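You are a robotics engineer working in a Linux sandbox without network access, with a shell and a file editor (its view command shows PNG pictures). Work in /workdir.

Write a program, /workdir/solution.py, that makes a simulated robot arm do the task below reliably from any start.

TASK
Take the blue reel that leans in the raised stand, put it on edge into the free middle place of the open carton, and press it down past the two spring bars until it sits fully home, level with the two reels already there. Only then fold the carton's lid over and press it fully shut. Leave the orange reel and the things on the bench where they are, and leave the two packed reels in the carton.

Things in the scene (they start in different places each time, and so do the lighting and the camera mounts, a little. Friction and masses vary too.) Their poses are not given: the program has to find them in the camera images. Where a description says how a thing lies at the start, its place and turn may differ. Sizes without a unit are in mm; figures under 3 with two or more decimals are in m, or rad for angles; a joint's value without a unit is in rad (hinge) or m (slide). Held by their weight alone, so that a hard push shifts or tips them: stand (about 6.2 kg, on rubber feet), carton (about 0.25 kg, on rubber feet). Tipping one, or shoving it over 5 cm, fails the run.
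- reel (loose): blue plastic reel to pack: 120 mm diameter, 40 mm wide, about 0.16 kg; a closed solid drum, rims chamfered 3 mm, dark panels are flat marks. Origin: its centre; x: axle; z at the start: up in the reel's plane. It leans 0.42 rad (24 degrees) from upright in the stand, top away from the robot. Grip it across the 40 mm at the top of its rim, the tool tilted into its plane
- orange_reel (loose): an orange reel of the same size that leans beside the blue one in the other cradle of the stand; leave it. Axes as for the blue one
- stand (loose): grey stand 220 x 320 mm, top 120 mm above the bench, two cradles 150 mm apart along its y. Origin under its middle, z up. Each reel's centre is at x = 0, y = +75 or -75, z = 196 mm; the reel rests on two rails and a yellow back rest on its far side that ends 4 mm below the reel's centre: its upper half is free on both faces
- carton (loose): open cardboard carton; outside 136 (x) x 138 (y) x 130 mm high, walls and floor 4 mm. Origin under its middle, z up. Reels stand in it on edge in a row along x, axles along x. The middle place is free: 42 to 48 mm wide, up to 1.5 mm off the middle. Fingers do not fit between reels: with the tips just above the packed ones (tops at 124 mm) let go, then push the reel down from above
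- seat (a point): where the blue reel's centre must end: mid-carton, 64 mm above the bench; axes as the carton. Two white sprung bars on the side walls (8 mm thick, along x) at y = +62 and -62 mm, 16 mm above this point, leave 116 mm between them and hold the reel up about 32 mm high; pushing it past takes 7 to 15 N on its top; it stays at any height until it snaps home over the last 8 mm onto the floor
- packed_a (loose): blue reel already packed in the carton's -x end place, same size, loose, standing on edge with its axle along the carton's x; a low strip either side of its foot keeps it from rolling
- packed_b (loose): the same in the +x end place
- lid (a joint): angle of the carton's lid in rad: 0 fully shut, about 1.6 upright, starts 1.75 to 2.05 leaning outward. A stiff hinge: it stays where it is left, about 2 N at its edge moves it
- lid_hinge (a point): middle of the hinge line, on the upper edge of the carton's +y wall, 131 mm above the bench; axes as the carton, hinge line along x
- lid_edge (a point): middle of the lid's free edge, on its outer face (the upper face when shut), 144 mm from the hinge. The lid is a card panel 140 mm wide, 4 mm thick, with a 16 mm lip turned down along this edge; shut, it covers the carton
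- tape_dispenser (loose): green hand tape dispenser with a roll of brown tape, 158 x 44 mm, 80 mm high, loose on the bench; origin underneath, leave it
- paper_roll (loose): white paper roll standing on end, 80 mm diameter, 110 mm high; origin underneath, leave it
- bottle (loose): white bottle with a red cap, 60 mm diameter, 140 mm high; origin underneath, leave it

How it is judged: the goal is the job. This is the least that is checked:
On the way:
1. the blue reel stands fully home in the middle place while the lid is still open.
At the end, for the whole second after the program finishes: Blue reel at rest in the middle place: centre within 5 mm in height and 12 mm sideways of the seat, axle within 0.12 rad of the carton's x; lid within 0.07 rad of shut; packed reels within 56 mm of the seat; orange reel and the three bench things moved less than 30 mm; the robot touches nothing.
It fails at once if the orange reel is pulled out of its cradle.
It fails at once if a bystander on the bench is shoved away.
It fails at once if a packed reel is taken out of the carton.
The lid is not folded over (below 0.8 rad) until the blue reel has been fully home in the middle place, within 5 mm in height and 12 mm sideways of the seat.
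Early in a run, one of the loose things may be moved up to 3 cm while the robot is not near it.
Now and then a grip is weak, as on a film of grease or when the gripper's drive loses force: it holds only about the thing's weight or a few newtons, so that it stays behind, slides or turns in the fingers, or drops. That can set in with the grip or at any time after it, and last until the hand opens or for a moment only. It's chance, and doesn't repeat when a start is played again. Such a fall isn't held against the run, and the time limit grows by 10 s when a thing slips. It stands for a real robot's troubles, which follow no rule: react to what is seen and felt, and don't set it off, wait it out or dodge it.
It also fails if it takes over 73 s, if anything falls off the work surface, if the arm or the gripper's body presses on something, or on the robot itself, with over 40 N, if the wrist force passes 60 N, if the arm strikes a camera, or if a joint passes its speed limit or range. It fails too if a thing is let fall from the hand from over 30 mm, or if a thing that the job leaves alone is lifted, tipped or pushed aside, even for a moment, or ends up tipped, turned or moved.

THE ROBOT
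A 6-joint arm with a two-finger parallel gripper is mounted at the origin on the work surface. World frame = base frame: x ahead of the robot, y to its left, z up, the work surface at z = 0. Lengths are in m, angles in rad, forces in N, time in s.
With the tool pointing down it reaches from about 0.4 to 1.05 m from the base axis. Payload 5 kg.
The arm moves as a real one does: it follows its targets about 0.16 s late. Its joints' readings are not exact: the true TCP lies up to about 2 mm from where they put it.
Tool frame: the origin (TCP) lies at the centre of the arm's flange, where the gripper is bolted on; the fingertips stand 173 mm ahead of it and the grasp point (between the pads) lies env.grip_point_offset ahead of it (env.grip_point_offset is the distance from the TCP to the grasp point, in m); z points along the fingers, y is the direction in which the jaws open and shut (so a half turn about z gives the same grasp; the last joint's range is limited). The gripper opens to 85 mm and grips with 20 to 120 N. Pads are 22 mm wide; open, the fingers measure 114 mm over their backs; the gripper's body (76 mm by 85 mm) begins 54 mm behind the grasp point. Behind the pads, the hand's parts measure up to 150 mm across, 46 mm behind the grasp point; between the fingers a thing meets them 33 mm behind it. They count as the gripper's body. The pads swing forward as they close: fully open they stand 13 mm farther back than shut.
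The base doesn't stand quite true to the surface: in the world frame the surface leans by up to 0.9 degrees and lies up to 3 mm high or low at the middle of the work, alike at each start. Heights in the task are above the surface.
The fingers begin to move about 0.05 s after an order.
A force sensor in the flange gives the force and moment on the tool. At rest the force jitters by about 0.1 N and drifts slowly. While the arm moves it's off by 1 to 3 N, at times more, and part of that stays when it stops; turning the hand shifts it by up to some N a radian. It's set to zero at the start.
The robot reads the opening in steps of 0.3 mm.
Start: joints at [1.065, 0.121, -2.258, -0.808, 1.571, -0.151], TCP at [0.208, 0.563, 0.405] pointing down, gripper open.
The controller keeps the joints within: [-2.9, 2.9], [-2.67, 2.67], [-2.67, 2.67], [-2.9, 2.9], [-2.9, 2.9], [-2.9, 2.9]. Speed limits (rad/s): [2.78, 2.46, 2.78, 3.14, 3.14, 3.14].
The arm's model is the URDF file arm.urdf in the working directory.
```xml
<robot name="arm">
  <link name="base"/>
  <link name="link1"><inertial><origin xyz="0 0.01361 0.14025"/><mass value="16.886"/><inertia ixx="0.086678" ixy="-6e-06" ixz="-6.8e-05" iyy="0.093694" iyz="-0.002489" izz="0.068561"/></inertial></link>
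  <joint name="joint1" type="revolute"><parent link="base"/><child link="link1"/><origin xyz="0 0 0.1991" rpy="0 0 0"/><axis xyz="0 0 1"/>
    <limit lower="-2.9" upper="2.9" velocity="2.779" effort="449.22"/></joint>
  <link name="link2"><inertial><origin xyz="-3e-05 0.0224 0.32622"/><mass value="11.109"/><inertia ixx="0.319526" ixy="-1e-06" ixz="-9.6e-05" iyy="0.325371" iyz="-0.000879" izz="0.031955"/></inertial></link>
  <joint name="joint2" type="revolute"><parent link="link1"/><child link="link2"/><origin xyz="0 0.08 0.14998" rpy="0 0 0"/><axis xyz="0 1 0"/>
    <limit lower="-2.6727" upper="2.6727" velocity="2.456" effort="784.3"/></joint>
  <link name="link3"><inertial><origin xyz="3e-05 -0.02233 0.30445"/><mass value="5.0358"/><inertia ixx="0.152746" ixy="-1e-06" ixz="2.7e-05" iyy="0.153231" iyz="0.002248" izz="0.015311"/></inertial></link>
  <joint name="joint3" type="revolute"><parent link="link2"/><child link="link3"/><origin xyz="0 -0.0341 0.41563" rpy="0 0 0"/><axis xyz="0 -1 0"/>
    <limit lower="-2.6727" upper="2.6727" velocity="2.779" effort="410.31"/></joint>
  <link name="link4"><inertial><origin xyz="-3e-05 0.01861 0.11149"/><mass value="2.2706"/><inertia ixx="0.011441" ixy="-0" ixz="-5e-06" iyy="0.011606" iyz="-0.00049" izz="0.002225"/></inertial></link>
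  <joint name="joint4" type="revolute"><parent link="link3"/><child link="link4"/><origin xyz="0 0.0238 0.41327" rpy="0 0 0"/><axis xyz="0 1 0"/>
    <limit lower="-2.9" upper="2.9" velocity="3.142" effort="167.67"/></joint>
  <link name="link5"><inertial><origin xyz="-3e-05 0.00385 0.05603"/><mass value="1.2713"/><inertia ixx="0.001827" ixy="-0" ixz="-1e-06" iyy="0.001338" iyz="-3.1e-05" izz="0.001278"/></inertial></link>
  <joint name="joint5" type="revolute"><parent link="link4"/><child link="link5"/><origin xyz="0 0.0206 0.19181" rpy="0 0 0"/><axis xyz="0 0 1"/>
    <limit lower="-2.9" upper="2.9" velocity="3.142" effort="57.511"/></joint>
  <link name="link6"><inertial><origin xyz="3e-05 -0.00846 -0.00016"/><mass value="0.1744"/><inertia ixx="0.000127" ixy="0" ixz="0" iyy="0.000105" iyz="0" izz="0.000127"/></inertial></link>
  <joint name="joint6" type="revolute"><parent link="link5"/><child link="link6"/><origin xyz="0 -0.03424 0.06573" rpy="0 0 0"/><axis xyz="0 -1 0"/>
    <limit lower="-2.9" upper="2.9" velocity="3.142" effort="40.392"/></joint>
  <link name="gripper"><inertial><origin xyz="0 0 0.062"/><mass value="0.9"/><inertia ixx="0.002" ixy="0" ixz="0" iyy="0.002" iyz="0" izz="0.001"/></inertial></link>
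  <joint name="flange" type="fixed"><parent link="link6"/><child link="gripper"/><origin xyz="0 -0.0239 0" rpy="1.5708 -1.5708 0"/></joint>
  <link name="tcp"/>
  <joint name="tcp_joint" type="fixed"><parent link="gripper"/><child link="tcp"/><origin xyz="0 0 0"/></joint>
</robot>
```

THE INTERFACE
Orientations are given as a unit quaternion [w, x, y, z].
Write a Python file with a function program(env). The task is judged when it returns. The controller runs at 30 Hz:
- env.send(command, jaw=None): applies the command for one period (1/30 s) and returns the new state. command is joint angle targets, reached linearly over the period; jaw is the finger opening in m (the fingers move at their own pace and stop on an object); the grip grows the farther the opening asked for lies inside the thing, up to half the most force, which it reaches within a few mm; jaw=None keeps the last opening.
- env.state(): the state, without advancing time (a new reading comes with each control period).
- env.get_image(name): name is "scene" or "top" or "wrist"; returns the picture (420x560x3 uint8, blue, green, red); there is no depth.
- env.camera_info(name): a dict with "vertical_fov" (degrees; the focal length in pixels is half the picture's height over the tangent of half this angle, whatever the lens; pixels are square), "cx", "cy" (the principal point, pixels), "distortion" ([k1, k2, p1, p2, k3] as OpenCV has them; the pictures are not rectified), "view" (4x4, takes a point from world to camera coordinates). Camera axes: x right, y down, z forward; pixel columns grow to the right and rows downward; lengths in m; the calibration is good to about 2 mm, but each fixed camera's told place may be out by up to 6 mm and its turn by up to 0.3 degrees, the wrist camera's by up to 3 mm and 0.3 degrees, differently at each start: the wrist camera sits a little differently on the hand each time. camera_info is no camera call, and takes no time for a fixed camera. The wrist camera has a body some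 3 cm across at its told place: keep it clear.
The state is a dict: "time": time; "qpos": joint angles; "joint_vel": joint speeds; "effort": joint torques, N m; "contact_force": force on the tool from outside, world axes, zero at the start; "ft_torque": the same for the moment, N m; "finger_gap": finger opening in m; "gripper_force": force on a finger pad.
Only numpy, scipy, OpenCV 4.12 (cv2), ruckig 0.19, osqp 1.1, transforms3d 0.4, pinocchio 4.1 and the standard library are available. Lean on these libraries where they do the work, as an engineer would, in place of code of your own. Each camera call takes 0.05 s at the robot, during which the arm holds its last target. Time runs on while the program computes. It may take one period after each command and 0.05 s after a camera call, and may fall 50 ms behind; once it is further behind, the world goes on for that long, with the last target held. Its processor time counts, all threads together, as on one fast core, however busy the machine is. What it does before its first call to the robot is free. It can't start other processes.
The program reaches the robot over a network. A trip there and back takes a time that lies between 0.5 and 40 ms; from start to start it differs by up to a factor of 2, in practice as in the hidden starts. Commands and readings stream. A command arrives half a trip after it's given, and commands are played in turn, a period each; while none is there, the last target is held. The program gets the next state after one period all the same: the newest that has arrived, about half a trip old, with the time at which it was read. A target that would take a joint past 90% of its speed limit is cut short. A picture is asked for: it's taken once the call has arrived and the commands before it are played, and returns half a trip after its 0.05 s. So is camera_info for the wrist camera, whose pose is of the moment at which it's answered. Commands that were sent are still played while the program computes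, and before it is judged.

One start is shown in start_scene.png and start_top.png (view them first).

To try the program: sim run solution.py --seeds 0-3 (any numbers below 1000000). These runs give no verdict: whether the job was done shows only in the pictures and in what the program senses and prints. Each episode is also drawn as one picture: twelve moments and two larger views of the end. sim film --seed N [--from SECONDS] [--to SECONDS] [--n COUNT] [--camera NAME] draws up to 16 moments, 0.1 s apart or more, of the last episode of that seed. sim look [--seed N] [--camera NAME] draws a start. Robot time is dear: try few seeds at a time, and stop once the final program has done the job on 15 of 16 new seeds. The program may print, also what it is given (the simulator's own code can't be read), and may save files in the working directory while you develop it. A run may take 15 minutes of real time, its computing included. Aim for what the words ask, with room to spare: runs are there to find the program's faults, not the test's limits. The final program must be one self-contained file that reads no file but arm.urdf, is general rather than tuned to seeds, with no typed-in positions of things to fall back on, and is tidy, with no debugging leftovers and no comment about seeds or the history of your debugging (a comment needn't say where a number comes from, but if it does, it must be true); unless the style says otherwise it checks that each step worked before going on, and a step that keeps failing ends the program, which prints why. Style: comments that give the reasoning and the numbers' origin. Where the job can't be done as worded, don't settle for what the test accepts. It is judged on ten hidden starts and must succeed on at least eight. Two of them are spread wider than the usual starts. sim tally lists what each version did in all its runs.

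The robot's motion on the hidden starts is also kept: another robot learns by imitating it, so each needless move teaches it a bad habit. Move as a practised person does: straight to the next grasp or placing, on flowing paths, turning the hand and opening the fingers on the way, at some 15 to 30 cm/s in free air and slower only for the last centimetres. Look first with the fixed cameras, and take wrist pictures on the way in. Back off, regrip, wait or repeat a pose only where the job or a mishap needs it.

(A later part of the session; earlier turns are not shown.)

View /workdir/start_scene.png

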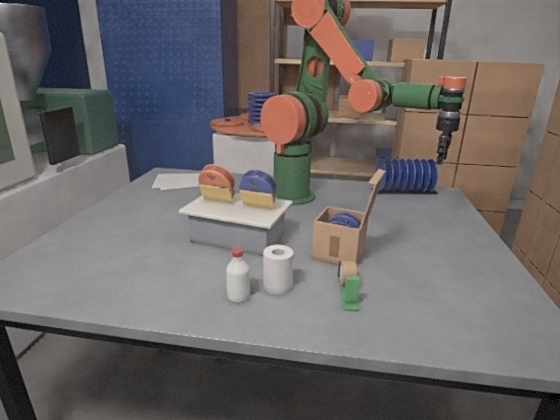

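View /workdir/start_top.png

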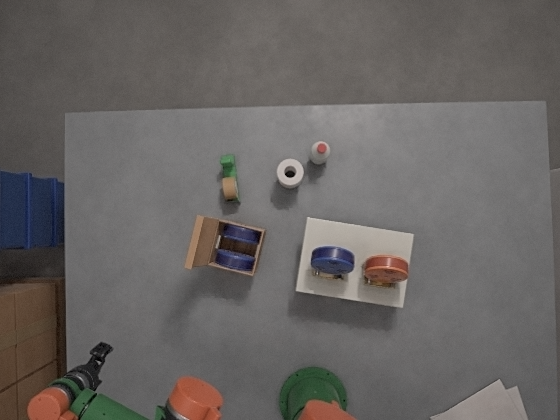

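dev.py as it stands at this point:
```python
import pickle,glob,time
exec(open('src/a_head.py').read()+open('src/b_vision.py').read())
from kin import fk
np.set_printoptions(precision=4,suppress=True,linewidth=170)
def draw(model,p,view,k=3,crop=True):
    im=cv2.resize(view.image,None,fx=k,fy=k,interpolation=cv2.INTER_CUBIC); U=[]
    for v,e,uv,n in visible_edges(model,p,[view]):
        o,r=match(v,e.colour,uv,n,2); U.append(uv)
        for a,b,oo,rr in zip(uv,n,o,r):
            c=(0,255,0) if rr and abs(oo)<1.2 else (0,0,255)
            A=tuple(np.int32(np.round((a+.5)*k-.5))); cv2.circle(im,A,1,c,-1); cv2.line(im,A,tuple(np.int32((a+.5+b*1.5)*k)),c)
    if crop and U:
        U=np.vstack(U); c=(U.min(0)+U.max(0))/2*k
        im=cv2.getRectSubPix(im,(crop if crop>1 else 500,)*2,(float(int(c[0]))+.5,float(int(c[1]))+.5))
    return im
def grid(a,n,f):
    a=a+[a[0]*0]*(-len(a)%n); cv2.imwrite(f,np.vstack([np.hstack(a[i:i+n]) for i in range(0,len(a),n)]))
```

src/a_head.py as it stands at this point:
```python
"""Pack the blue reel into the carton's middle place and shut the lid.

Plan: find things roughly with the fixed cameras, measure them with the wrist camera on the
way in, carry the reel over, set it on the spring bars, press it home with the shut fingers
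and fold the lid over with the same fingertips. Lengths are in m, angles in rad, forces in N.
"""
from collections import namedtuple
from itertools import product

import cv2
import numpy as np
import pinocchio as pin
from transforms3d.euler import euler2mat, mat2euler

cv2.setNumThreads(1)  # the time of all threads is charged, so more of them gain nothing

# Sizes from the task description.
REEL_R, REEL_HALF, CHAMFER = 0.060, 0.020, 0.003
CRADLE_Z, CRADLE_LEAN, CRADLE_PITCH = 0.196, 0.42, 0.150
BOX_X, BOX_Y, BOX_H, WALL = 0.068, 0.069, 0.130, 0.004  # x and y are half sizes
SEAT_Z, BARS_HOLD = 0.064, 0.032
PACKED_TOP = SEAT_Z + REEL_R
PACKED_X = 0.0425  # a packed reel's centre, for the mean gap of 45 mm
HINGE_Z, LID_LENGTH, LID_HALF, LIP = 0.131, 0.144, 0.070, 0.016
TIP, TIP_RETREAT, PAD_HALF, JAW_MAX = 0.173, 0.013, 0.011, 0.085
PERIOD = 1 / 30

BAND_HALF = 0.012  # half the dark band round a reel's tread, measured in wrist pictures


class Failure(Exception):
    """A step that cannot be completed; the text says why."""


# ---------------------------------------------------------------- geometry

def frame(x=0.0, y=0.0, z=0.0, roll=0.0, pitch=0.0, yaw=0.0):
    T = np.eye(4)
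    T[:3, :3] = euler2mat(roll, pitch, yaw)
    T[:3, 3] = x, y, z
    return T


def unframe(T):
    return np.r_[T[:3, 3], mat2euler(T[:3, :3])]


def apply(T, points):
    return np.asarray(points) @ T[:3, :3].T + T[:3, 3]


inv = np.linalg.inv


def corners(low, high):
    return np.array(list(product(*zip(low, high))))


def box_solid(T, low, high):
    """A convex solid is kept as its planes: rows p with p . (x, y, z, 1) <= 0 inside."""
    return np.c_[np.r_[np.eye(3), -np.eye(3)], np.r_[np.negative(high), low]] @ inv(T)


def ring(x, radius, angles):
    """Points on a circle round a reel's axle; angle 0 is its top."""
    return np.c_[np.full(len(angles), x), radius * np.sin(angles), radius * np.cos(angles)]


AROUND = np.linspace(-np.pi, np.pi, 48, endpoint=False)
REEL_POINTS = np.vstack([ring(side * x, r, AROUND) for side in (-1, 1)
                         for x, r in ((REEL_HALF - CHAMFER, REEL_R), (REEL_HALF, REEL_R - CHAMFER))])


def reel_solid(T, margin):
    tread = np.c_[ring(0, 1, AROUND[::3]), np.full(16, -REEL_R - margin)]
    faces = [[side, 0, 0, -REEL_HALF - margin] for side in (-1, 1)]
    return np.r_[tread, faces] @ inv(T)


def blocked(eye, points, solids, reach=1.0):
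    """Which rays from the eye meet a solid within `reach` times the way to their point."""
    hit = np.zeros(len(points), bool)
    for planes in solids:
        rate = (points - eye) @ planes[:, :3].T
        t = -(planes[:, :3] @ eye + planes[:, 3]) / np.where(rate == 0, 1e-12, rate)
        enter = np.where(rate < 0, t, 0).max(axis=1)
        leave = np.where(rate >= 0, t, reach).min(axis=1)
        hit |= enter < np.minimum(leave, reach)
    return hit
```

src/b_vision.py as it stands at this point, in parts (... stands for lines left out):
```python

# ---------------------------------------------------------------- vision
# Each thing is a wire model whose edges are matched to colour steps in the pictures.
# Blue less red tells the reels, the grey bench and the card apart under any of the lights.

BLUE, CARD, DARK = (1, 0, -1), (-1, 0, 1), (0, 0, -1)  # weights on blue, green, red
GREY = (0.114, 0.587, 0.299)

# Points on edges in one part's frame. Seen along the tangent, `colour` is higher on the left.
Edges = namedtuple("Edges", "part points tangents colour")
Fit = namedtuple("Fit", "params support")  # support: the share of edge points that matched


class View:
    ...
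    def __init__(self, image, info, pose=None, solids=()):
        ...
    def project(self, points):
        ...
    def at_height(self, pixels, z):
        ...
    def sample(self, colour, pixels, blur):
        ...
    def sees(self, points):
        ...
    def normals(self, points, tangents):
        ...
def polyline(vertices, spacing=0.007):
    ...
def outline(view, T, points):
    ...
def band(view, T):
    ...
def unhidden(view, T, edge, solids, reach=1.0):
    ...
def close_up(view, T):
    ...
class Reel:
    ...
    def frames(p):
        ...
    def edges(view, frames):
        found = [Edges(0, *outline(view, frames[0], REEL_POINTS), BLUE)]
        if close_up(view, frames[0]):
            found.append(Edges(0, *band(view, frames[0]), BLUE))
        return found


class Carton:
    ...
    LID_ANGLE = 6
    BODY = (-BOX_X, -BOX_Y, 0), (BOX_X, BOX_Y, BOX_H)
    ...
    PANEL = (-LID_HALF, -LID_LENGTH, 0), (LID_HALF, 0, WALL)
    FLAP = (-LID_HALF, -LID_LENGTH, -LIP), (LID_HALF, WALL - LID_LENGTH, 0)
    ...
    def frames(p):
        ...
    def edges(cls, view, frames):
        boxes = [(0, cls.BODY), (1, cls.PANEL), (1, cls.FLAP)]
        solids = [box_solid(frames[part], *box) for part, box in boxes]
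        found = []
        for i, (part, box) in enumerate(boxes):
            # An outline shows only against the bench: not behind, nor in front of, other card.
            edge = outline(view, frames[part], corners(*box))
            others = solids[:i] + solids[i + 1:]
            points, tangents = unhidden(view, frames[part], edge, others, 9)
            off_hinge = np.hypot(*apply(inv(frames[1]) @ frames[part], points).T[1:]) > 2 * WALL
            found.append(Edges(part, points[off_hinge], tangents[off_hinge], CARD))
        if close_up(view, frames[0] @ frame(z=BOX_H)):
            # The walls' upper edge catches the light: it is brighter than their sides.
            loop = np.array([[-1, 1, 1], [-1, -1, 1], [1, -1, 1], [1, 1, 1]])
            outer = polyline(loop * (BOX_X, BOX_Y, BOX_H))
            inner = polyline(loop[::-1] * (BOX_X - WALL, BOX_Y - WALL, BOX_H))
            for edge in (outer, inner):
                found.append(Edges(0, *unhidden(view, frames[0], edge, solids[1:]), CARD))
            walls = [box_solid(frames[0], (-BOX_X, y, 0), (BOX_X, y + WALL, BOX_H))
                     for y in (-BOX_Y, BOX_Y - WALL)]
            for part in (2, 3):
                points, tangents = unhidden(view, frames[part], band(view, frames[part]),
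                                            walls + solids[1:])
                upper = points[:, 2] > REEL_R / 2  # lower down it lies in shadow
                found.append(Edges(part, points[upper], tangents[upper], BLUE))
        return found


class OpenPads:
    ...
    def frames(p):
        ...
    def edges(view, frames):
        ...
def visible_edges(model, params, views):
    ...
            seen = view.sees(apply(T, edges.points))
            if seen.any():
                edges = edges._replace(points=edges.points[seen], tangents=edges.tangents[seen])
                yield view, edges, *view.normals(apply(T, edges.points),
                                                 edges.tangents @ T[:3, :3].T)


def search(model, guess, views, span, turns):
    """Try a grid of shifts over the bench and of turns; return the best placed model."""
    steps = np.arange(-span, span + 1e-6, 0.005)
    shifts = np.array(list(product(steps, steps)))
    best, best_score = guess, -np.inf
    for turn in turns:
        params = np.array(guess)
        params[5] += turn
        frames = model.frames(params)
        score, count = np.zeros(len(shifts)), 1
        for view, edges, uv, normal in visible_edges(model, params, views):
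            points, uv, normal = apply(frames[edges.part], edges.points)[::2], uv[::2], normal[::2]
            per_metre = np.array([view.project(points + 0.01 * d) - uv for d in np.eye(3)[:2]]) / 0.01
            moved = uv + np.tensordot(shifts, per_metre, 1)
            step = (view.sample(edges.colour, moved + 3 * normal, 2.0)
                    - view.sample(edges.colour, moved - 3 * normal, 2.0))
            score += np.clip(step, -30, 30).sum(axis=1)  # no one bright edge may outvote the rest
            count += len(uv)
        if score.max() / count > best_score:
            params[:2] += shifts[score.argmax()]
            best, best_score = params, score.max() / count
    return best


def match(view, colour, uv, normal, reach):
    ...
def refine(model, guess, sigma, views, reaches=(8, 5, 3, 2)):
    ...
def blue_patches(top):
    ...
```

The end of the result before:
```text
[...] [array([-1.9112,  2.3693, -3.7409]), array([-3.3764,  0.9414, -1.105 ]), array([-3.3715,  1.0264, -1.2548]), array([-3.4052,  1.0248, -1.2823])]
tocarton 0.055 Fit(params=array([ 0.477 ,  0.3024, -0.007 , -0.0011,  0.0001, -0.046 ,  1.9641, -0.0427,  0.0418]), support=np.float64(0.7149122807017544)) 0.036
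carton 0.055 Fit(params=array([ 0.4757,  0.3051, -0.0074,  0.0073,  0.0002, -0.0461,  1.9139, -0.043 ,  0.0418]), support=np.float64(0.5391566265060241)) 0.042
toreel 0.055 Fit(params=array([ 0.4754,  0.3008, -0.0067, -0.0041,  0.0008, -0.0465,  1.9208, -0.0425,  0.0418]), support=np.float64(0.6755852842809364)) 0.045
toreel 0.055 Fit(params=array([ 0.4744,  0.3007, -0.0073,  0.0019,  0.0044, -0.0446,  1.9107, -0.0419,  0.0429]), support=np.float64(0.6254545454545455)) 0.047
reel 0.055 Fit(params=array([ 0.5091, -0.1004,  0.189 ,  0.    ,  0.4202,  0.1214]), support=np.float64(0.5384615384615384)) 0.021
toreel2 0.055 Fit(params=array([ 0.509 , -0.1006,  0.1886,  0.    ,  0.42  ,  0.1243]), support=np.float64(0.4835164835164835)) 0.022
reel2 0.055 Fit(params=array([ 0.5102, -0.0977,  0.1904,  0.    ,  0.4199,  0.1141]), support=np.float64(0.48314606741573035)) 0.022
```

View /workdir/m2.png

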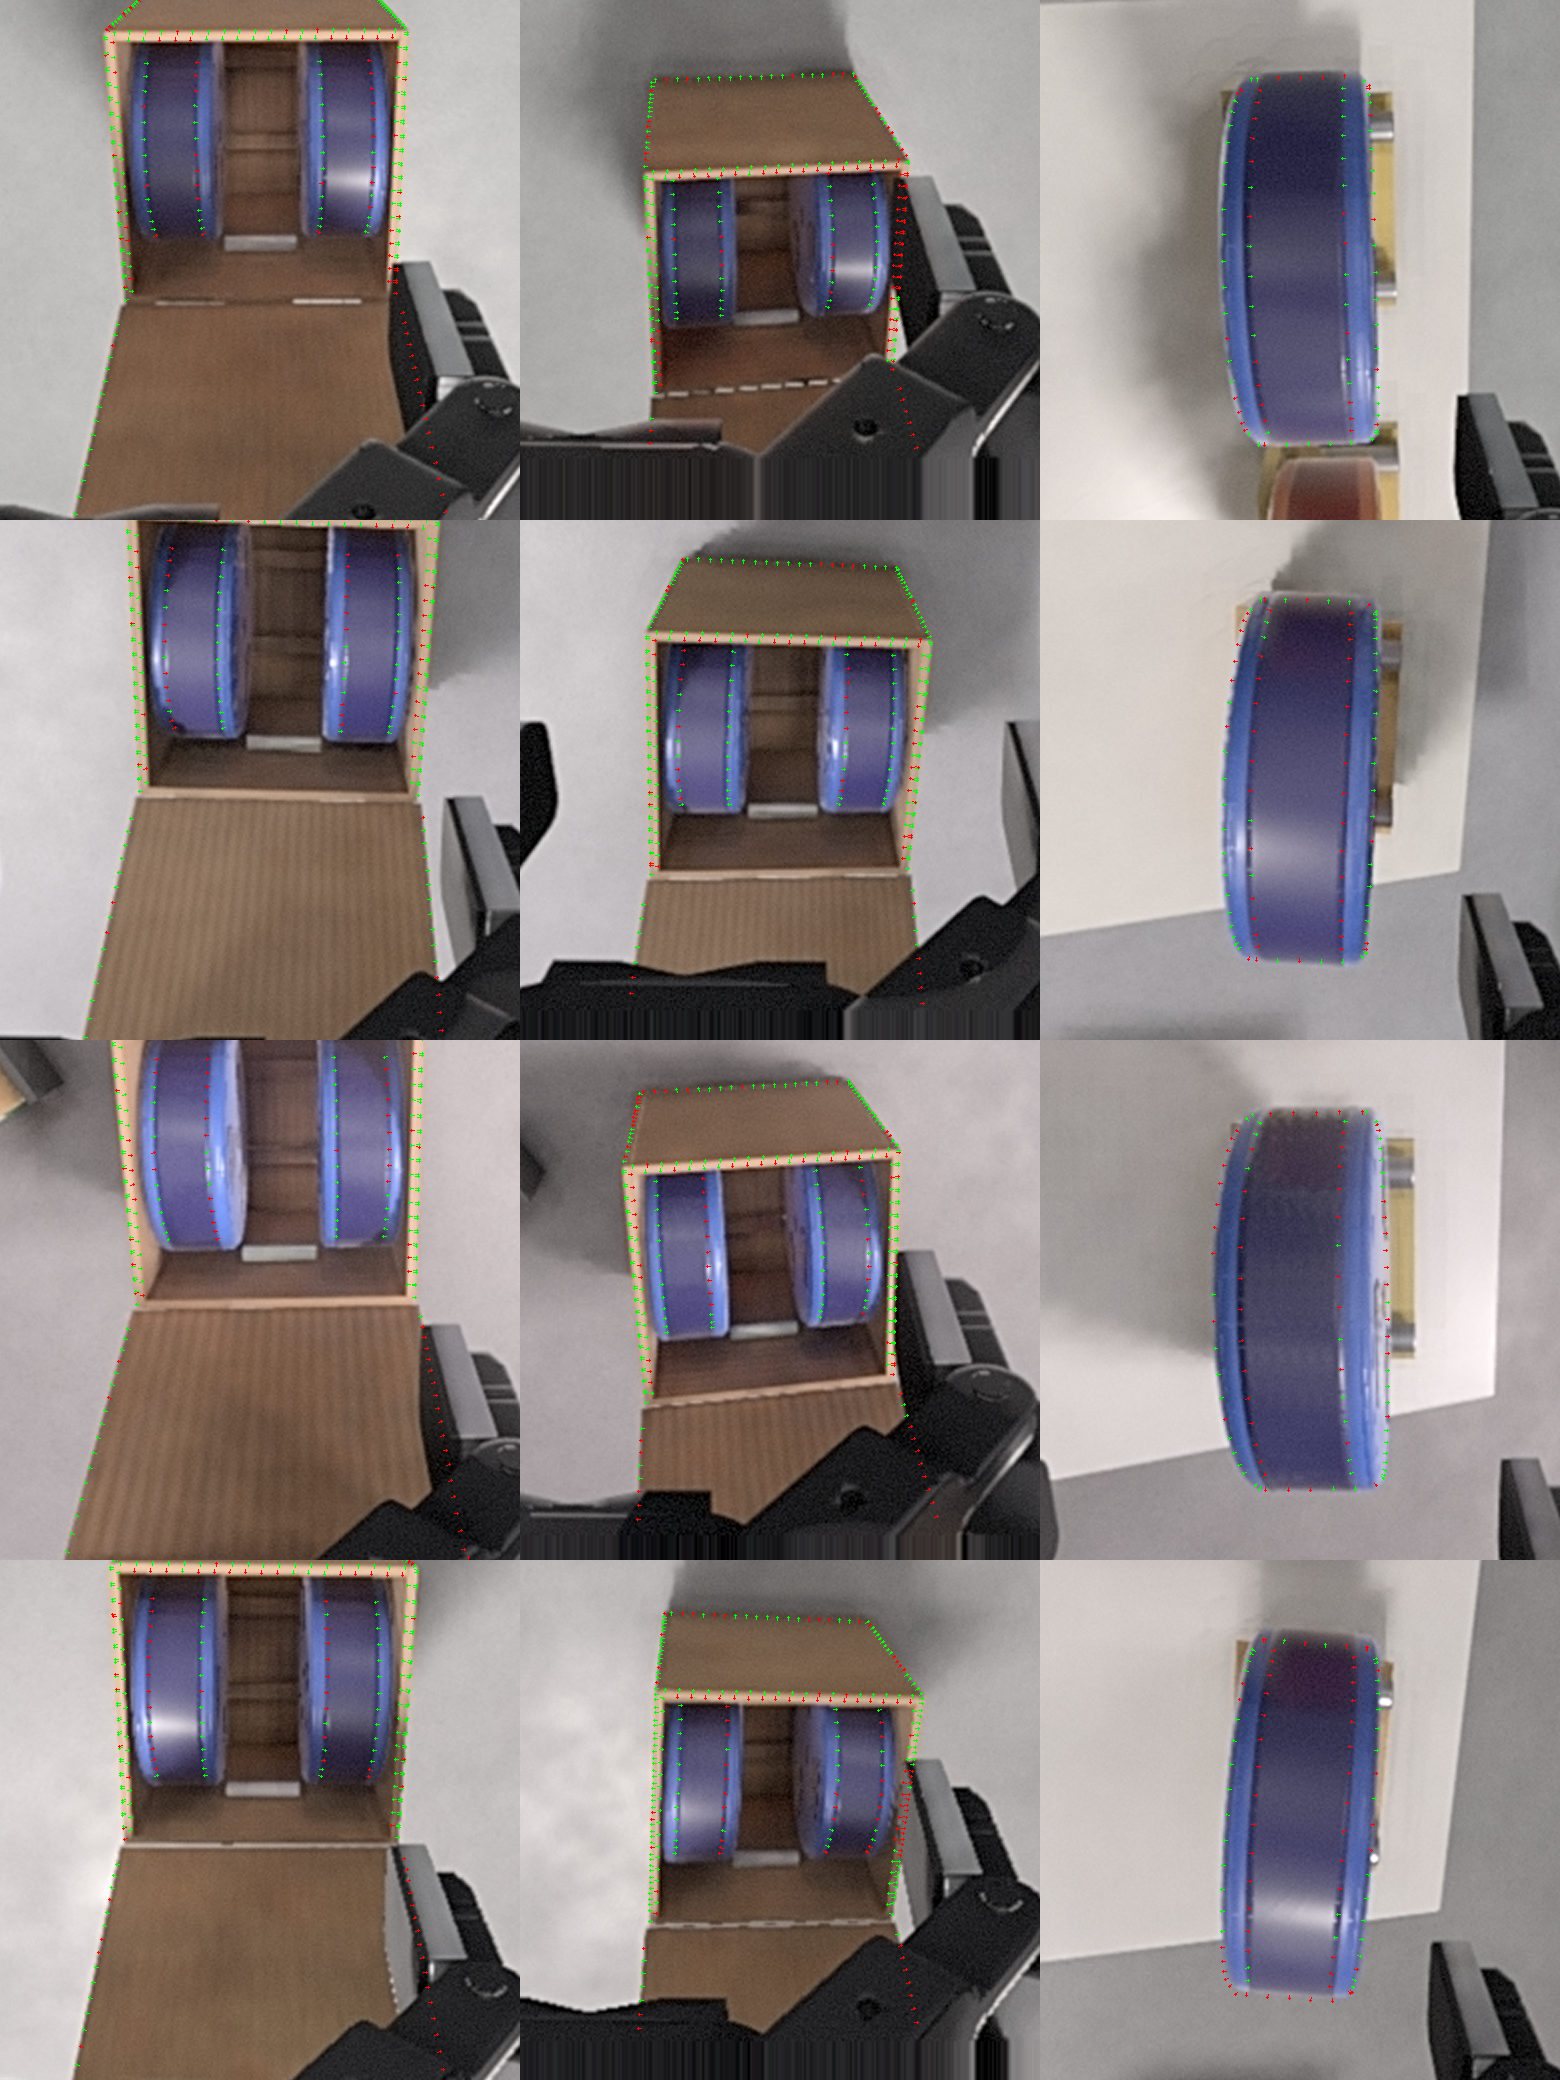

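```bash
cd /workdir; cat > t2.py <<'E'
from dev import *
out=[]
for f in sorted(glob.glob('data/p1*')):
    D=pickle.load(open(f,'rb')); top=View(*D['top']); P=blue_patches(top); r=min(P,key=lambda a:a[1])
    g=np.r_[top.at_height(r[0],CRADLE_Z)[0],0,.42,0]; g=search(Reel,g,[top],.01,np.arange(-.9,.91,.15))
    info,s=D['winfo']; v=View(D['pics'][-1][1],info)
    g=search(Reel,g,[v],.04,[0,-.1,.1]); A=refine(Reel,g,[.02,.02,.01,0,.01,.1],[v]); T=frame(*A.params)
    xs=np.arange(-.024,.0241,.001); ang=np.linspace(0,.5,30)
    uv=np.array([v.project(apply(T,ring(x,.06,-ang))) for x in xs])
    print(np.c_[xs*1e3,v.sample(GREY,uv,.3).mean(1),v.sample(BLUE,uv,.3).mean(1)].T.round().astype(int))
    c=v.project(T[None,:3,3])[0].astype(int); out.append(cv2.resize(v.image[c[1]-115:c[1]+115,c[0]-55:c[0]+55],None,fx=4,fy=4,interpolation=cv2.INTER_CUBIC))
grid(out,4,'m1.png')
E
python t2.py
```

View /workdir/m1.png

```text
[[-24 -23 -22 -21 -20 -19 -18 -17 -16 -15 -14 -13 -12 -11 -10  -9  -8  -7  -6  -5  -4  -3  -2  -1   0   1   2   3   4   5   6   7   8   9  10  11  12  13  14  15  16
   17  18  19  20  21  22  23  24]
 [167 165 160 160 144 121  98 107 109 113 106 104  77  80  79  74  75  75  75  75  75  75  75  75  76  76  76  76  76  77  77  77  77  76  76  76  67  46  75 106  96
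   86  90  85 126 114 113 113 113]
 [-39 -45 -44 -38 -16  24  60  75  78  77  75  67  49  34  28  27  27  27  27  27  26  26  26  26  26  26  26  26  26  26  26  26  26  26  27  27  28  36  54  72  78
   76  67  43  12  -8 -15 -16 -15]]
[[-24 -23 -22 -21 -20 -19 -18 -17 -16 -15 -14 -13 -12 -11 -10  -9  -8  -7  -6  -5  -4  -3  -2  -1   0   1   2   3   4   5   6   7   8   9  10  11  12  13  14  15  16
   17  18  19  20  21  22  23  24]
 [116 122 123 118  88  74 108 112 116 116 120  84  74  91  95  95  95  95  96  96  97  97  98  98  98  99  99 100 100 101 101 102 103 104 104 107  92  72 129 139 127
  117 117 119 187 210 206 205 205]
 [-31 -36 -34 -21   8  44  68  77  78  78  71  55  40  33  31  31  31  30  30  30  30  29  29  29  29  29  28  28  28  28  28  28  27  27  27  29  34  45  59  70  76
   79  72  46  12 -10 -17 -18 -18]]
[[-24 -23 -22 -21 -20 -19 -18 -17 -16 -15 -14 -13 -12 -11 -10  -9  -8  -7  -6  -5  -4  -3  -2  -1   0   1   2   3   4   5   6   7   8   9  10  11  12  13  14  15  16
   17  18  19  20  21  22  23  24]
 [176 196 174 168 145 127 119 123 119 110 105 110 100  78  78  78  77  76  76  76  74  75  75  75  75  74  76  75  74  75  75  75  74  74  75  67  41  53  97  90  76
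   74  73 112 145 145 146 147 149]
 [  3   8  17  39  64  76  79  79  77  71  57  37  26  23  23  23  23  24  24  24  24  24  24  24  24  24  24  24  24  24  24  24  24  24  24  25  30  46  66  74  73
   65  45  15  -4 -10 -11 -10 -10]]
[[-24 -23 -22 -21 -20 -19 -18 -17 -16 -15 -14 -13 -12 -11 -10  -9  -8  -7  -6  -5  -4  -3  -2  -1   0   1   2   3   4   5   6   7   8   9  10  11  12  13  14  15  16
   17  18  19  20  21  22  23  24]
 [200 202 197 164 135  86  99 105 103 102 101  75  76  75  76  76  76  77  77  77  77  78  78  77  78  78  79  78  78  79  79  79  80  79  79  79  62  60 104 104  96
   93  94  88 166 202 196 195 195]
 [-10 -12 -18 -18   6  44  70  78  80  78  69  51  36  31  30  30  30  30  30  29  29  29  29  29  29  29  29  29  29  29  29  29  29  29  29  30  35  48  66  77  80
   78  67  41  10  -7 -11 -12 -12]]
```

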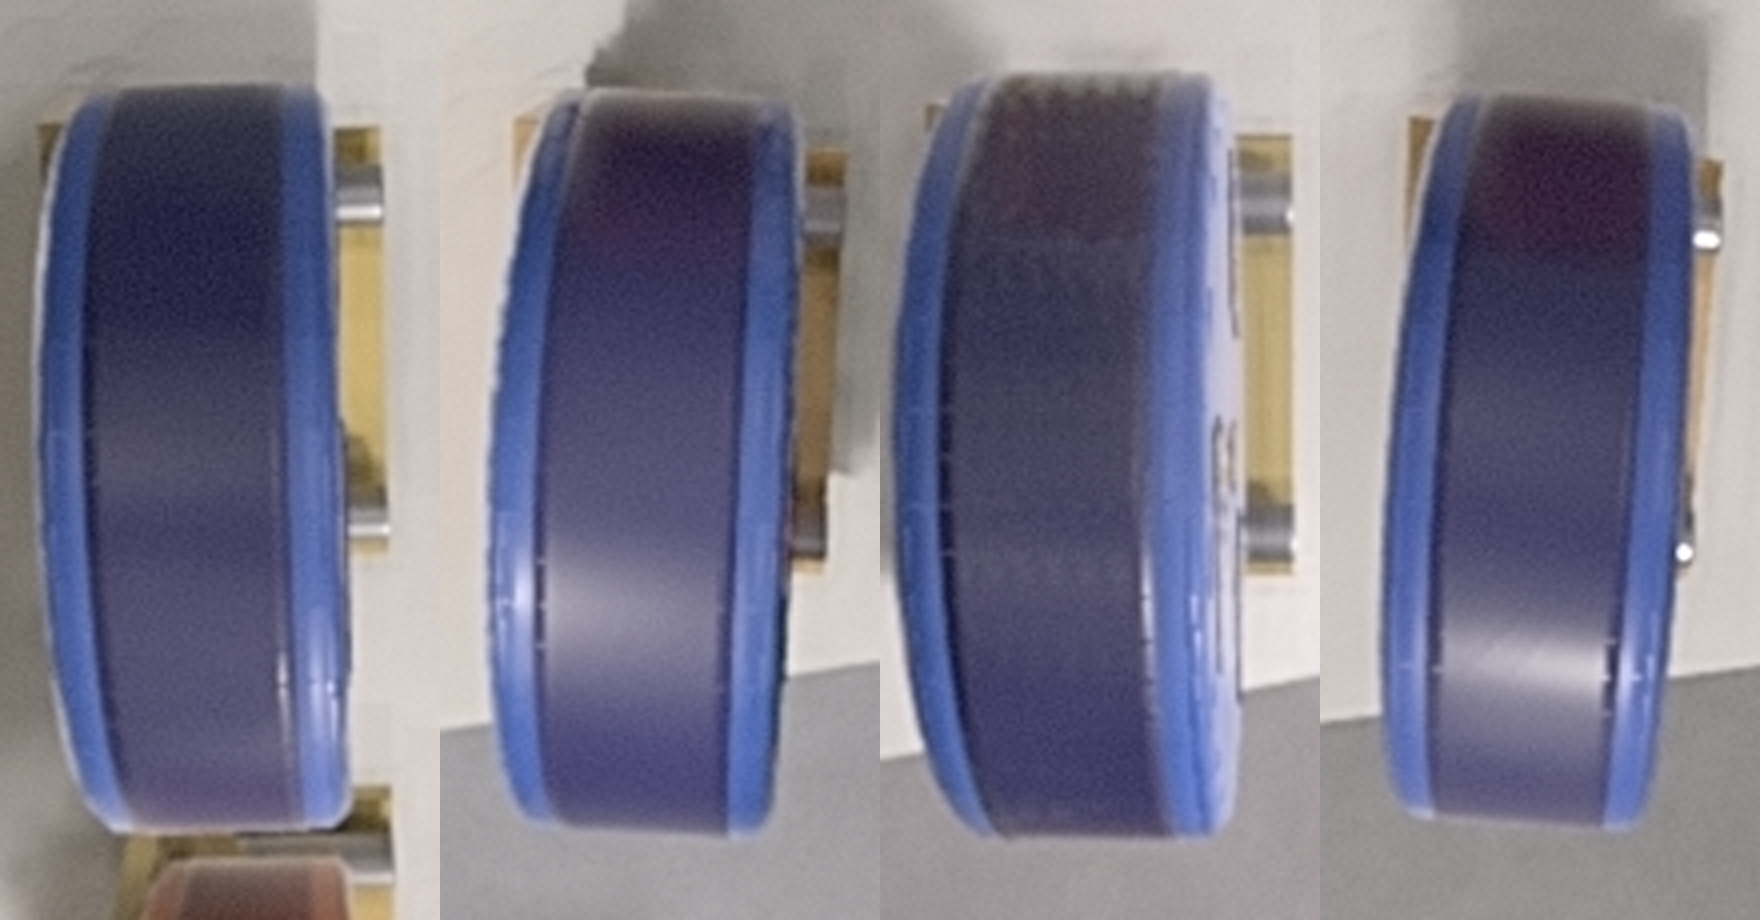

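```bash
cd /workdir; python - <<'E'
s=open('src/a_head.py').read()
s=s.replace("BAND_HALF = 0.012","BAND_HALF = 0.013").replace("from collections import namedtuple","from collections import deque, namedtuple")
open('src/a_head.py','w').write(s)
s=open('src/b_vision.py').read()
s=s.replace("GREY = (0.114, 0.587, 0.299)","PALE_BLUE, GREY = (1, 0, -0.5), (0.114, 0.587, 0.299)")
s=s.replace("band(view, frames[0]), BLUE)","band(view, frames[0]), PALE_BLUE)").replace("tangents[upper], BLUE)","tangents[upper], PALE_BLUE)")
s=s.replace('''def search(model, guess, views, span, turns):
    """Try a grid of shifts over the bench and of turns; return the best placed model."""''','''def search(model, guess, views, span, turns=(0,), axes=(0, 1)):
    """Try a grid of shifts along two axes and of turns about z; return the best parameters."""
    axes = list(axes)''')
s=s.replace("for d in np.eye(3)[:2]]) / 0.01","for d in np.eye(3)[axes]]) / 0.01").replace("params[:2] += shifts","params[axes] += shifts")
open('src/b_vision.py','w').write(s)
E
cat > src/c_arm.py <<'E'

# ---------------------------------------------------------------- the arm
# The hand frame lies at the shut fingertips: x is the way the jaws open, z points back up the
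# tool, so it lines up with a reel's or the carton's frame when the hand is square to it. The
# wrist camera is then on the -y side, away from the lid, which it would otherwise strike.
FLANGE_IN_HAND = np.array([[0, -1, 0, 0], [-1, 0, 0, 0], [0, 0, -1, TIP], [0, 0, 0, 1.0]])

FAST, BRISK, SLOW, CREEP = 0.28, 0.15, 0.05, 0.012  # m/s
TURN_RATE = 1.5  # rad/s, about half of the wrist joints' limit
JOINT_RANGE = np.array([2.9, 2.67, 2.67, 2.9, 2.9, 2.9]) - 0.02
PICTURE_AGE = 0.055  # s from a picture to the state after it, found by comparing moving and still views


def tip_retreat(gap):
    """How far the fingertips stand back at this opening (they swing on an arc)."""
    return TIP_RETREAT * (gap / JAW_MAX) ** 2


class Arm:
    """Follows a queue of straight legs through a 0.4 s window that blends them into one curve."""

    WINDOW = np.hanning(14)[1:-1] / np.hanning(14).sum()

    def __init__(self, env):
        self.env = env
        self.model = pin.buildModelFromUrdf("arm.urdf")
        self.data, self.flange = self.model.createData(), self.model.getFrameId("tcp")
        self.states = deque([env.state()], maxlen=15)
        self.target, self.jaw = np.array(self.state["qpos"]), JAW_MAX
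        self.queue = deque()
        self.recent = deque([unframe(self.hand)] * len(self.WINDOW), maxlen=len(self.WINDOW))
        self.force_zero = np.zeros(3)
        self.lens = env.camera_info("wrist")
        self.camera_in_hand = inv(self.hand) @ inv(self.lens["view"])

    @property
    def state(self):
        return self.states[-1]

    @property
    def gap(self):
        return self.state["finger_gap"]

    @property
    def hand(self):
        return self.forward(self.state["qpos"]) @ inv(FLANGE_IN_HAND)

    @property
    def force(self):
        return np.mean([s["contact_force"] for s in list(self.states)[-2:]], axis=0) - self.force_zero

    def zero_force(self):
        """Turning the hand shifts the reading by over 10 N, so zero it before each contact."""
        self.force_zero = np.mean([s["contact_force"] for s in list(self.states)[-6:]], axis=0)

    def forward(self, q):
        pin.framesForwardKinematics(self.model, self.data, np.asarray(q, float))
        return self.data.oMf[self.flange].homogeneous

    def inverse(self, hand):
        q = self.target.copy()
        for _ in range(10):
            error = pin.log6(inv(self.forward(q)) @ hand @ FLANGE_IN_HAND).vector
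            if np.abs(error).max() < 1e-6 and (np.abs(q) < JOINT_RANGE).all():
                return q
            q += np.linalg.solve(pin.computeFrameJacobian(self.model, self.data, q, self.flange), error)
        raise Failure(f"the hand cannot reach {hand[:3, 3].round(3)}")

    def add(self, hand, speed):
        """Queue a straight leg to this pose of the hand."""
        start, end = (self.queue or self.recent)[-1], unframe(hand)
        end[5] = (end[5] + 2) % (2 * np.pi) - 2  # the start's yaw is near pi: wrap well away from it
        seconds = max(np.linalg.norm((end - start)[:3]) / speed,
                      np.linalg.norm((end - start)[3:]) / TURN_RATE)
        self.queue.extend(np.linspace(start, end, max(round(seconds / PERIOD), 1) + 1)[1:])

    def redirect(self):
        """Drop the legs still to come; the next ones blend in from the present motion."""
        self.queue.clear()

    def halt(self):
        """Stop at once where the arm is, not where its lagging targets had got to."""
        self.queue.clear()
        self.recent.extend([unframe(self.hand)] * len(self.WINDOW))

    def step(self):
        self.recent.append(self.queue.popleft() if self.queue else self.recent[-1])
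        self.target = self.inverse(frame(*(self.WINDOW @ np.array(self.recent))))
        self.states.append(self.env.send(self.target, self.jaw))

    def run(self, until=lambda: False):
        """Move until the condition holds (True) or the arm has arrived (False)."""
        lag = 0
        while lag < 6:  # 0.2 s covers the arm's lag
            self.step()
            if until():
                return True
            lag = 0 if self.queue or np.ptp(self.recent, axis=0).max() > 2e-4 else lag + 1
        return False

    def wait(self, until, seconds):
        for _ in range(round(seconds / PERIOD)):
            if until():
                return True
            self.step()
        return until()

    def within(self, hand, distance):
        return np.linalg.norm(self.hand[:3, 3] - hand[:3, 3]) < distance

    def fixed_view(self, name):
        return View(self.env.get_image(name), self.env.camera_info(name))

    def wrist_picture(self):
        """A wrist picture and the hand's pose at the moment it was taken."""
        image = self.env.get_image("wrist")
        self.states.append(self.env.state())
        times = [s["time"] for s in self.states]
        q = [np.interp(times[-1] - PICTURE_AGE, times, joint)
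             for joint in np.transpose([s["qpos"] for s in self.states])]
        return image, self.forward(q) @ inv(FLANGE_IN_HAND)

    def wrist_view(self, image, hand, solids=()):
        """The picture placed for this hand pose, with rough boxes for the hand's own parts."""
        half, tip = self.gap / 2, tip_retreat(self.gap)
        parts = [((-0.045, -0.040, 0.070), (0.045, 0.040, TIP))]
        for low, high in ((half, half + 0.016), (-half - 0.016, -half)):
            parts.append(((low - 0.002, -0.013, tip - 0.002), (high + 0.002, 0.013, 0.06)))
            parts.append(((low - 0.012, -0.020, tip + 0.042), (high + 0.02, 0.020, 0.09)))
        return View(image, self.lens, hand @ self.camera_in_hand,
                    [box_solid(hand, *part) for part in parts] + list(solids))

    def calibrate_camera(self):
        """Take out the wrist camera's mounting error by finding the open fingertips in its view."""
        image, _ = self.wrist_picture()
        view = View(image, self.lens, inv(FLANGE_IN_HAND) @ self.camera_in_hand)
        fit = refine(OpenPads, np.zeros(3), [0.003] * 3, [view], (12, 6, 3, 2))
        print("pads", fit)
        if fit.support > 0.6:
            self.camera_in_hand = FLANGE_IN_HAND @ frame(*-fit.params) @ view.pose

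E
cat > src/d_task.py <<'E'

# ---------------------------------------------------------------- the job

GRIP_DEPTH = 0.026
SQUEEZE = 0.030
GOOD_FIT = 0.4


class Packer:
    def __init__(self, env):
        self.arm = Arm(env)
        self.carton = self.reel = self.orange = None
        self.in_hand = frame(z=GRIP_DEPTH - REEL_R)

    @property
    def box(self):
        return frame(*self.carton[:6])

    @property
    def slot(self):
        return self.box @ frame(self.carton[7:9].mean())

    def survey(self):
        top, scene = self.arm.fixed_view("top"), self.arm.fixed_view("scene")
        patches = blue_patches(top)[:2]
        if len(patches) < 2:
            raise Failure("the top camera does not show both the blue reel and the packed ones")
        (reel, _), (packed, _) = sorted(patches, key=lambda patch: patch[1])
        turns = np.arange(-1.05, 1.06, 0.15)
        guess = np.r_[top.at_height(packed, PACKED_TOP)[0, :2], 0, 0, 0, 0, 1.9, -PACKED_X, PACKED_X]
        carton = refine(Carton, search(Carton, guess, [top], 0.02, turns),
                        [0.02, 0.02, 0.002, 0, 0, 0.1, 0.15, 0, 0], [top, scene])
        guess = np.r_[top.at_height(reel, CRADLE_Z)[0], 0, CRADLE_LEAN, 0]
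        reel = refine(Reel, search(Reel, guess, [top], 0.01, turns),
                      [0.02, 0.02, 0, 0, 0, 0.2], [top], (4, 3, 2))
        print("survey", carton, reel)
        self.carton, self.reel = carton.params, reel.params
        cradles = apply(frame(*self.reel), [(0, CRADLE_PITCH, 0), (0, -CRADLE_PITCH, 0)])
        self.orange_side = (1, -1)[top.sample(CARD, top.project(cradles)[None], 2.0).argmax()]

    def measure_carton(self, view):
        guess = search(Carton, self.carton, [view], 0.04)
        fit = refine(Carton, guess, [0.02, 0.02, 0.006, 0.004, 0.004, 0.1, 0.05, 0.002, 0.002], [view])
        print("carton", self.arm.state["time"], fit)
        if fit.support > GOOD_FIT:
            self.carton = fit.params
        return fit.support > GOOD_FIT

    def measure_reel(self):
        view = self.arm.wrist_view(*self.arm.wrist_picture())
        guess = search(Reel, self.reel, [view], 0.045, (-0.1, 0, 0.1))
        fit = refine(Reel, guess, [0.02, 0.02, 0.004, 0, 0.01, 0.1], [view])
        print("reel", self.arm.state["time"], fit)
        if fit.support > GOOD_FIT:
            self.reel = fit.params
        return fit.support > GOOD_FIT

    def measure_held(self, image):
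        view = self.arm.wrist_view(image, np.eye(4))
        guess = search(Reel, unframe(self.in_hand), [view], 0.025, axes=(1, 2))
        fit = refine(Reel, guess, [0.002, 0.01, 0.01, 0, 0.003, 0.005], [view], (12, 6, 3, 2))
        print("held", self.arm.state["time"], fit)
        if fit.support > GOOD_FIT:
            self.in_hand = frame(*fit.params[:3])
        return fit.support > GOOD_FIT

    def over_reel(self, height):
        return frame(*self.reel) @ frame(z=REEL_R + height)

    def fly_to_reel(self):
        arm = self.arm
        start, end = unframe(arm.hand), unframe(self.over_reel(0.09))
        height = HINGE_Z + LID_LENGTH + 0.04
        way = self.carton[:2] - start[:2]
        share = max(1 - 0.23 / np.linalg.norm(way), 0)
        turn = 0.65 * (end[5] - start[5])
        over_carton = frame(*self.carton[:2], height, 0, 0, start[5] + turn)
        arm.add(frame(*(start[:2] + share * way), height, 0, 0, start[5] + share * turn), FAST)
        arm.add(over_carton, FAST)
        arm.add(frame(*end), FAST)
        arm.add(self.over_reel(0.03), BRISK)
        arm.run(lambda: arm.within(over_carton, 0.025))
        self.measure_carton(arm.wrist_view(*arm.wrist_picture()))
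        self.reel[2] = CRADLE_Z + self.carton[2]

    def grasp(self):
        arm = self.arm
        arm.run(lambda: arm.within(self.over_reel(0.09), 0.09))
        self.measure_reel()
        arm.redirect()
        arm.add(self.over_reel(0.07), BRISK)
        arm.add(self.over_reel(0.0), BRISK * 0.8)
        arm.run(lambda: arm.within(self.over_reel(0), 0.065))
        self.measure_reel()
        arm.redirect()
        arm.add(self.over_reel(0.005), BRISK * 0.8)
        arm.add(self.over_reel(-GRIP_DEPTH), BRISK * 0.6)
        arm.run(lambda: arm.within(self.over_reel(-GRIP_DEPTH), 0.006))
        arm.jaw = SQUEEZE
        arm.wait(lambda: arm.state["gripper_force"] > 30, 1.0)
        print("grip", arm.state["time"], arm.gap, arm.state["gripper_force"])

    def holding(self, reel):
        return reel @ inv(self.in_hand)

    def over_slot(self, clearance):
        return self.holding(self.slot @ frame(z=PACKED_TOP + REEL_R + clearance))

    def look_in_carton(self):
        image, hand = self.arm.wrist_picture()
        held = self.measure_held(image)
        return self.measure_carton(self.arm.wrist_view(image, hand, [reel_solid(hand @ self.in_hand, 0.003)])) and held

    def carry(self):
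        arm = self.arm
        lifted = frame(*self.reel) @ frame(-0.003, 0, 0.08)
        arm.add(self.holding(lifted), BRISK)
        start, end = unframe(lifted), unframe(self.over_slot(0.06) @ self.in_hand)
        orange = apply(frame(*self.reel), (0, self.orange_side * CRADLE_PITCH, 0))
        way = (end - start)[:2]
        abreast = (orange - start[:3])[:2] @ way / (way @ way)
        if abreast > 0:
            for share in (0.5 * abreast, min(1.4 * abreast, 0.9)):
                via = start + share * (end - start)
                via[2] = orange[2] + 0.14
                arm.add(self.holding(frame(*via)), FAST)
        arm.add(frame(*end) @ inv(self.in_hand), FAST)
        arm.add(self.over_slot(0.03), SLOW)
        arm.run(lambda: arm.within(self.over_slot(0.06), 0.035))
        self.look_in_carton()
        arm.redirect()
        arm.add(self.over_slot(0.04), BRISK * 0.7)
        arm.add(self.over_slot(0.01), SLOW)
        arm.run(lambda: arm.within(self.over_slot(0.0), 0.032))
        self.look_in_carton()

    def insert(self):
        arm = self.arm
        arm.zero_force()
        arm.redirect()
        arm.add(self.over_slot(0.008), SLOW)
        arm.add(self.over_slot(-0.012), SLOW)
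        centre = max(SEAT_Z + BARS_HOLD - 0.003, PACKED_TOP + 0.004 + self.in_hand[2, 3])
        arm.add(self.holding(self.slot @ frame(z=centre + 0.015)), 2 * SLOW)
        arm.add(self.holding(self.slot @ frame(z=centre)), SLOW)
        if arm.run(lambda: np.linalg.norm(arm.force) > 20):
            arm.halt()
            raise Failure("jam")
        arm.jaw = 0.052
        arm.wait(lambda: arm.gap > 0.046, 0.6)
        return centre + REEL_R

    def height(self):
        return apply(inv(self.slot), self.arm.hand[:3, 3])[2]

    def press_home(self, top):
        arm = self.arm
        arm.add(self.slot @ frame(z=top + 0.010), BRISK)
        arm.run(lambda: self.height() > top + 0.004)
        arm.jaw = 0.0
        arm.wait(lambda: arm.gap < 0.015, 1.0)
        arm.zero_force()
        arm.add(self.slot @ frame(z=PACKED_TOP + 0.005), SLOW)
        arm.add(self.slot @ frame(z=PACKED_TOP - 0.004), CREEP)
        if arm.run(lambda: arm.force[2] > (25 if self.height() > PACKED_TOP + 0.004 else 8)):
            arm.halt()
        print("pressed", arm.state["time"], self.height(), arm.force)

    def on_lid(self, angle, radius):
        lid = frame(0, BOX_Y, HINGE_Z, -angle)
        corner = apply(lid, (0, -radius, WALL))
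        edge = apply(lid, (0, -LID_LENGTH, WALL))
        return self.box @ frame(0, max(corner[1], edge[1]) + PAD_HALF, corner[2])

    def shut_lid(self):
        arm = self.arm
        angle = self.carton[Carton.LID_ANGLE]
        edge = self.on_lid(angle, LID_LENGTH)
        arm.add(self.slot @ frame(z=PACKED_TOP + 0.03), BRISK)
        arm.add(edge @ frame(0, -0.065, 0.025), FAST)
        arm.add(edge @ frame(0, 0.022, 0.032), 0.2)
        arm.add(edge @ frame(0, 0.022, -0.012), BRISK)
        for a in np.linspace(angle, 0.08, 12):
            arm.add(self.on_lid(a, np.interp(a, (0.9, angle), (0.118, 0.132))), 0.12)
        arm.add(self.on_lid(0, 0.118) @ frame(z=-0.005), CREEP)
        arm.run(lambda: arm.within(edge @ frame(0, 0.022, 0.02), 0.02))
        arm.zero_force()
        if arm.run(lambda: np.linalg.norm(arm.force) > 10):
            arm.halt()
        print("lid", arm.state["time"], self.height(), arm.force)
        arm.add(arm.hand @ frame(z=0.07), BRISK)
        arm.run()
        self.carton[Carton.LID_ANGLE] = 0
        arm.wrist_picture(); arm.fixed_view("scene")

    def run(self):
        self.survey()
        self.arm.calibrate_camera()
        self.fly_to_reel()
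        self.grasp()
        self.carry()
        self.press_home(self.insert())
        self.shut_lid()


def program(env):
    try:
        Packer(env).run()
    except Failure as failure:
        print("Stopped:", failure)
E
cat > src/z_dev.py <<'E'

_program=program
def program(env):
    import pickle,time,traceback
    np.set_printoptions(precision=4,suppress=True,linewidth=170,legacy='1.25')
    D={'log':[],'pics':[],'info':{}}; P=[]
    class E:
        grip_point_offset=env.grip_point_offset
        def state(s): return env.state()
        def camera_info(s,n): D['info'][n]=env.camera_info(n); return D['info'][n]
        def get_image(s,n):
            im=env.get_image(n); D['pics'].append((n,im,env.state(),None if not P or P[0].carton is None else P[0].carton.copy())); return im
        def send(s,q,j=None):
            r=env.send(q,j); D['log'].append((q.copy(),j,r)); return r
    i0=Packer.__init__
    def init(s,e): P.append(s); i0(s,e)
    Packer.__init__=init
    try: _program(E())
    except Exception: print(traceback.format_exc())
    Packer.__init__=i0
    D['carton']=P[0].carton; D['reel']=P[0].reel; D['cam']=P[0].arm.camera_in_hand
    f=f'data/r_{time.time():.3f}.pkl'; print(f); pickle.dump(D,open(f,'wb'))
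E
cat > build.sh <<'E'
cat src/a_head.py src/b_vision.py src/c_arm.py src/d_task.py > solution.py
cat solution.py src/z_dev.py > devsol.py
E
sh build.sh; sim run devsol.py --seeds 0
```

```text
seed 0: ran (19.96 s, 0.12 s of it while the program computed)
  peaks (forces smoothed over 0.04 s; joint_speed as a share of its limit): {'wrist_N': 35.21, 'joint_speed': 0.33}
  printed:
    survey Fit(params=array([ 0.4507,  0.2586,  0.0032,  0.    ,  0.    ,  0.1169,  1.8083, -0.0425,  0.0425]), support=0.6762820512820513) Fit(params=array([ 0.5654, -0.1772,  0.196 ,  0.    ,  0.42  ,  0.2907]), support=0.796875)
    pads Fit(params=array([-0.0029,  0.0014, -0.0026]), support=0.9318181818181818)
    carton 2.1 Fit(params=array([ 0.4469,  0.2566, -0.0054, -0.0003,  0.0003,  0.1383,  1.8237, -0.0435,  0.0419]), support=0.8237547892720306)
    reel 3.5583 Fit(params=array([ 0.5597, -0.1784,  0.1911,  0.    ,  0.4192,  0.2614]), support=0.7065217391304348)
    reel 4.15 Fit(params=array([ 0.5583, -0.1789,  0.1907,  0.    ,  0.4248,  0.2647]), support=0.6555555555555556)
    grip 5.35 0.039058 62.45394606725313
    held 7.9417 Fit(params=array([-0.    , -0.0003, -0.0317,  0.    ,  0.0008,  0.0002]), support=0.6)
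    carton 7.9417 Fit(params=array([ 0.4458,  0.2545, -0.006 , -0.0015,  0.0007,  0.1451,  1.8237, -0.0433,  0.0419]), support=0.8292682926829268)
    held 8.6083 Fit(params=array([-0.0001,  0.0001, -0.03  ,  0.    ,  0.0005,  0.0008]), support=0.7551020408163265)
    carton 8.6083 Fit(params=array([ 0.4458,  0.2555, -0.0052, -0.0046,  0.0009,  0.1451,  1.8237, -0.0434,  0.0419]), support=0.7918781725888325)
    pressed 13.0417 0.12652601071158462 [-0.5444 -2.2633  8.1852]
    lid 17.5417 0.1368081090949445 [-0.1033 -1.2334 13.8269]
    data/r_1799216624.077.pkl
seed 0 drawn, picture: /workdir/pics/film_7_0.png
1 run
```

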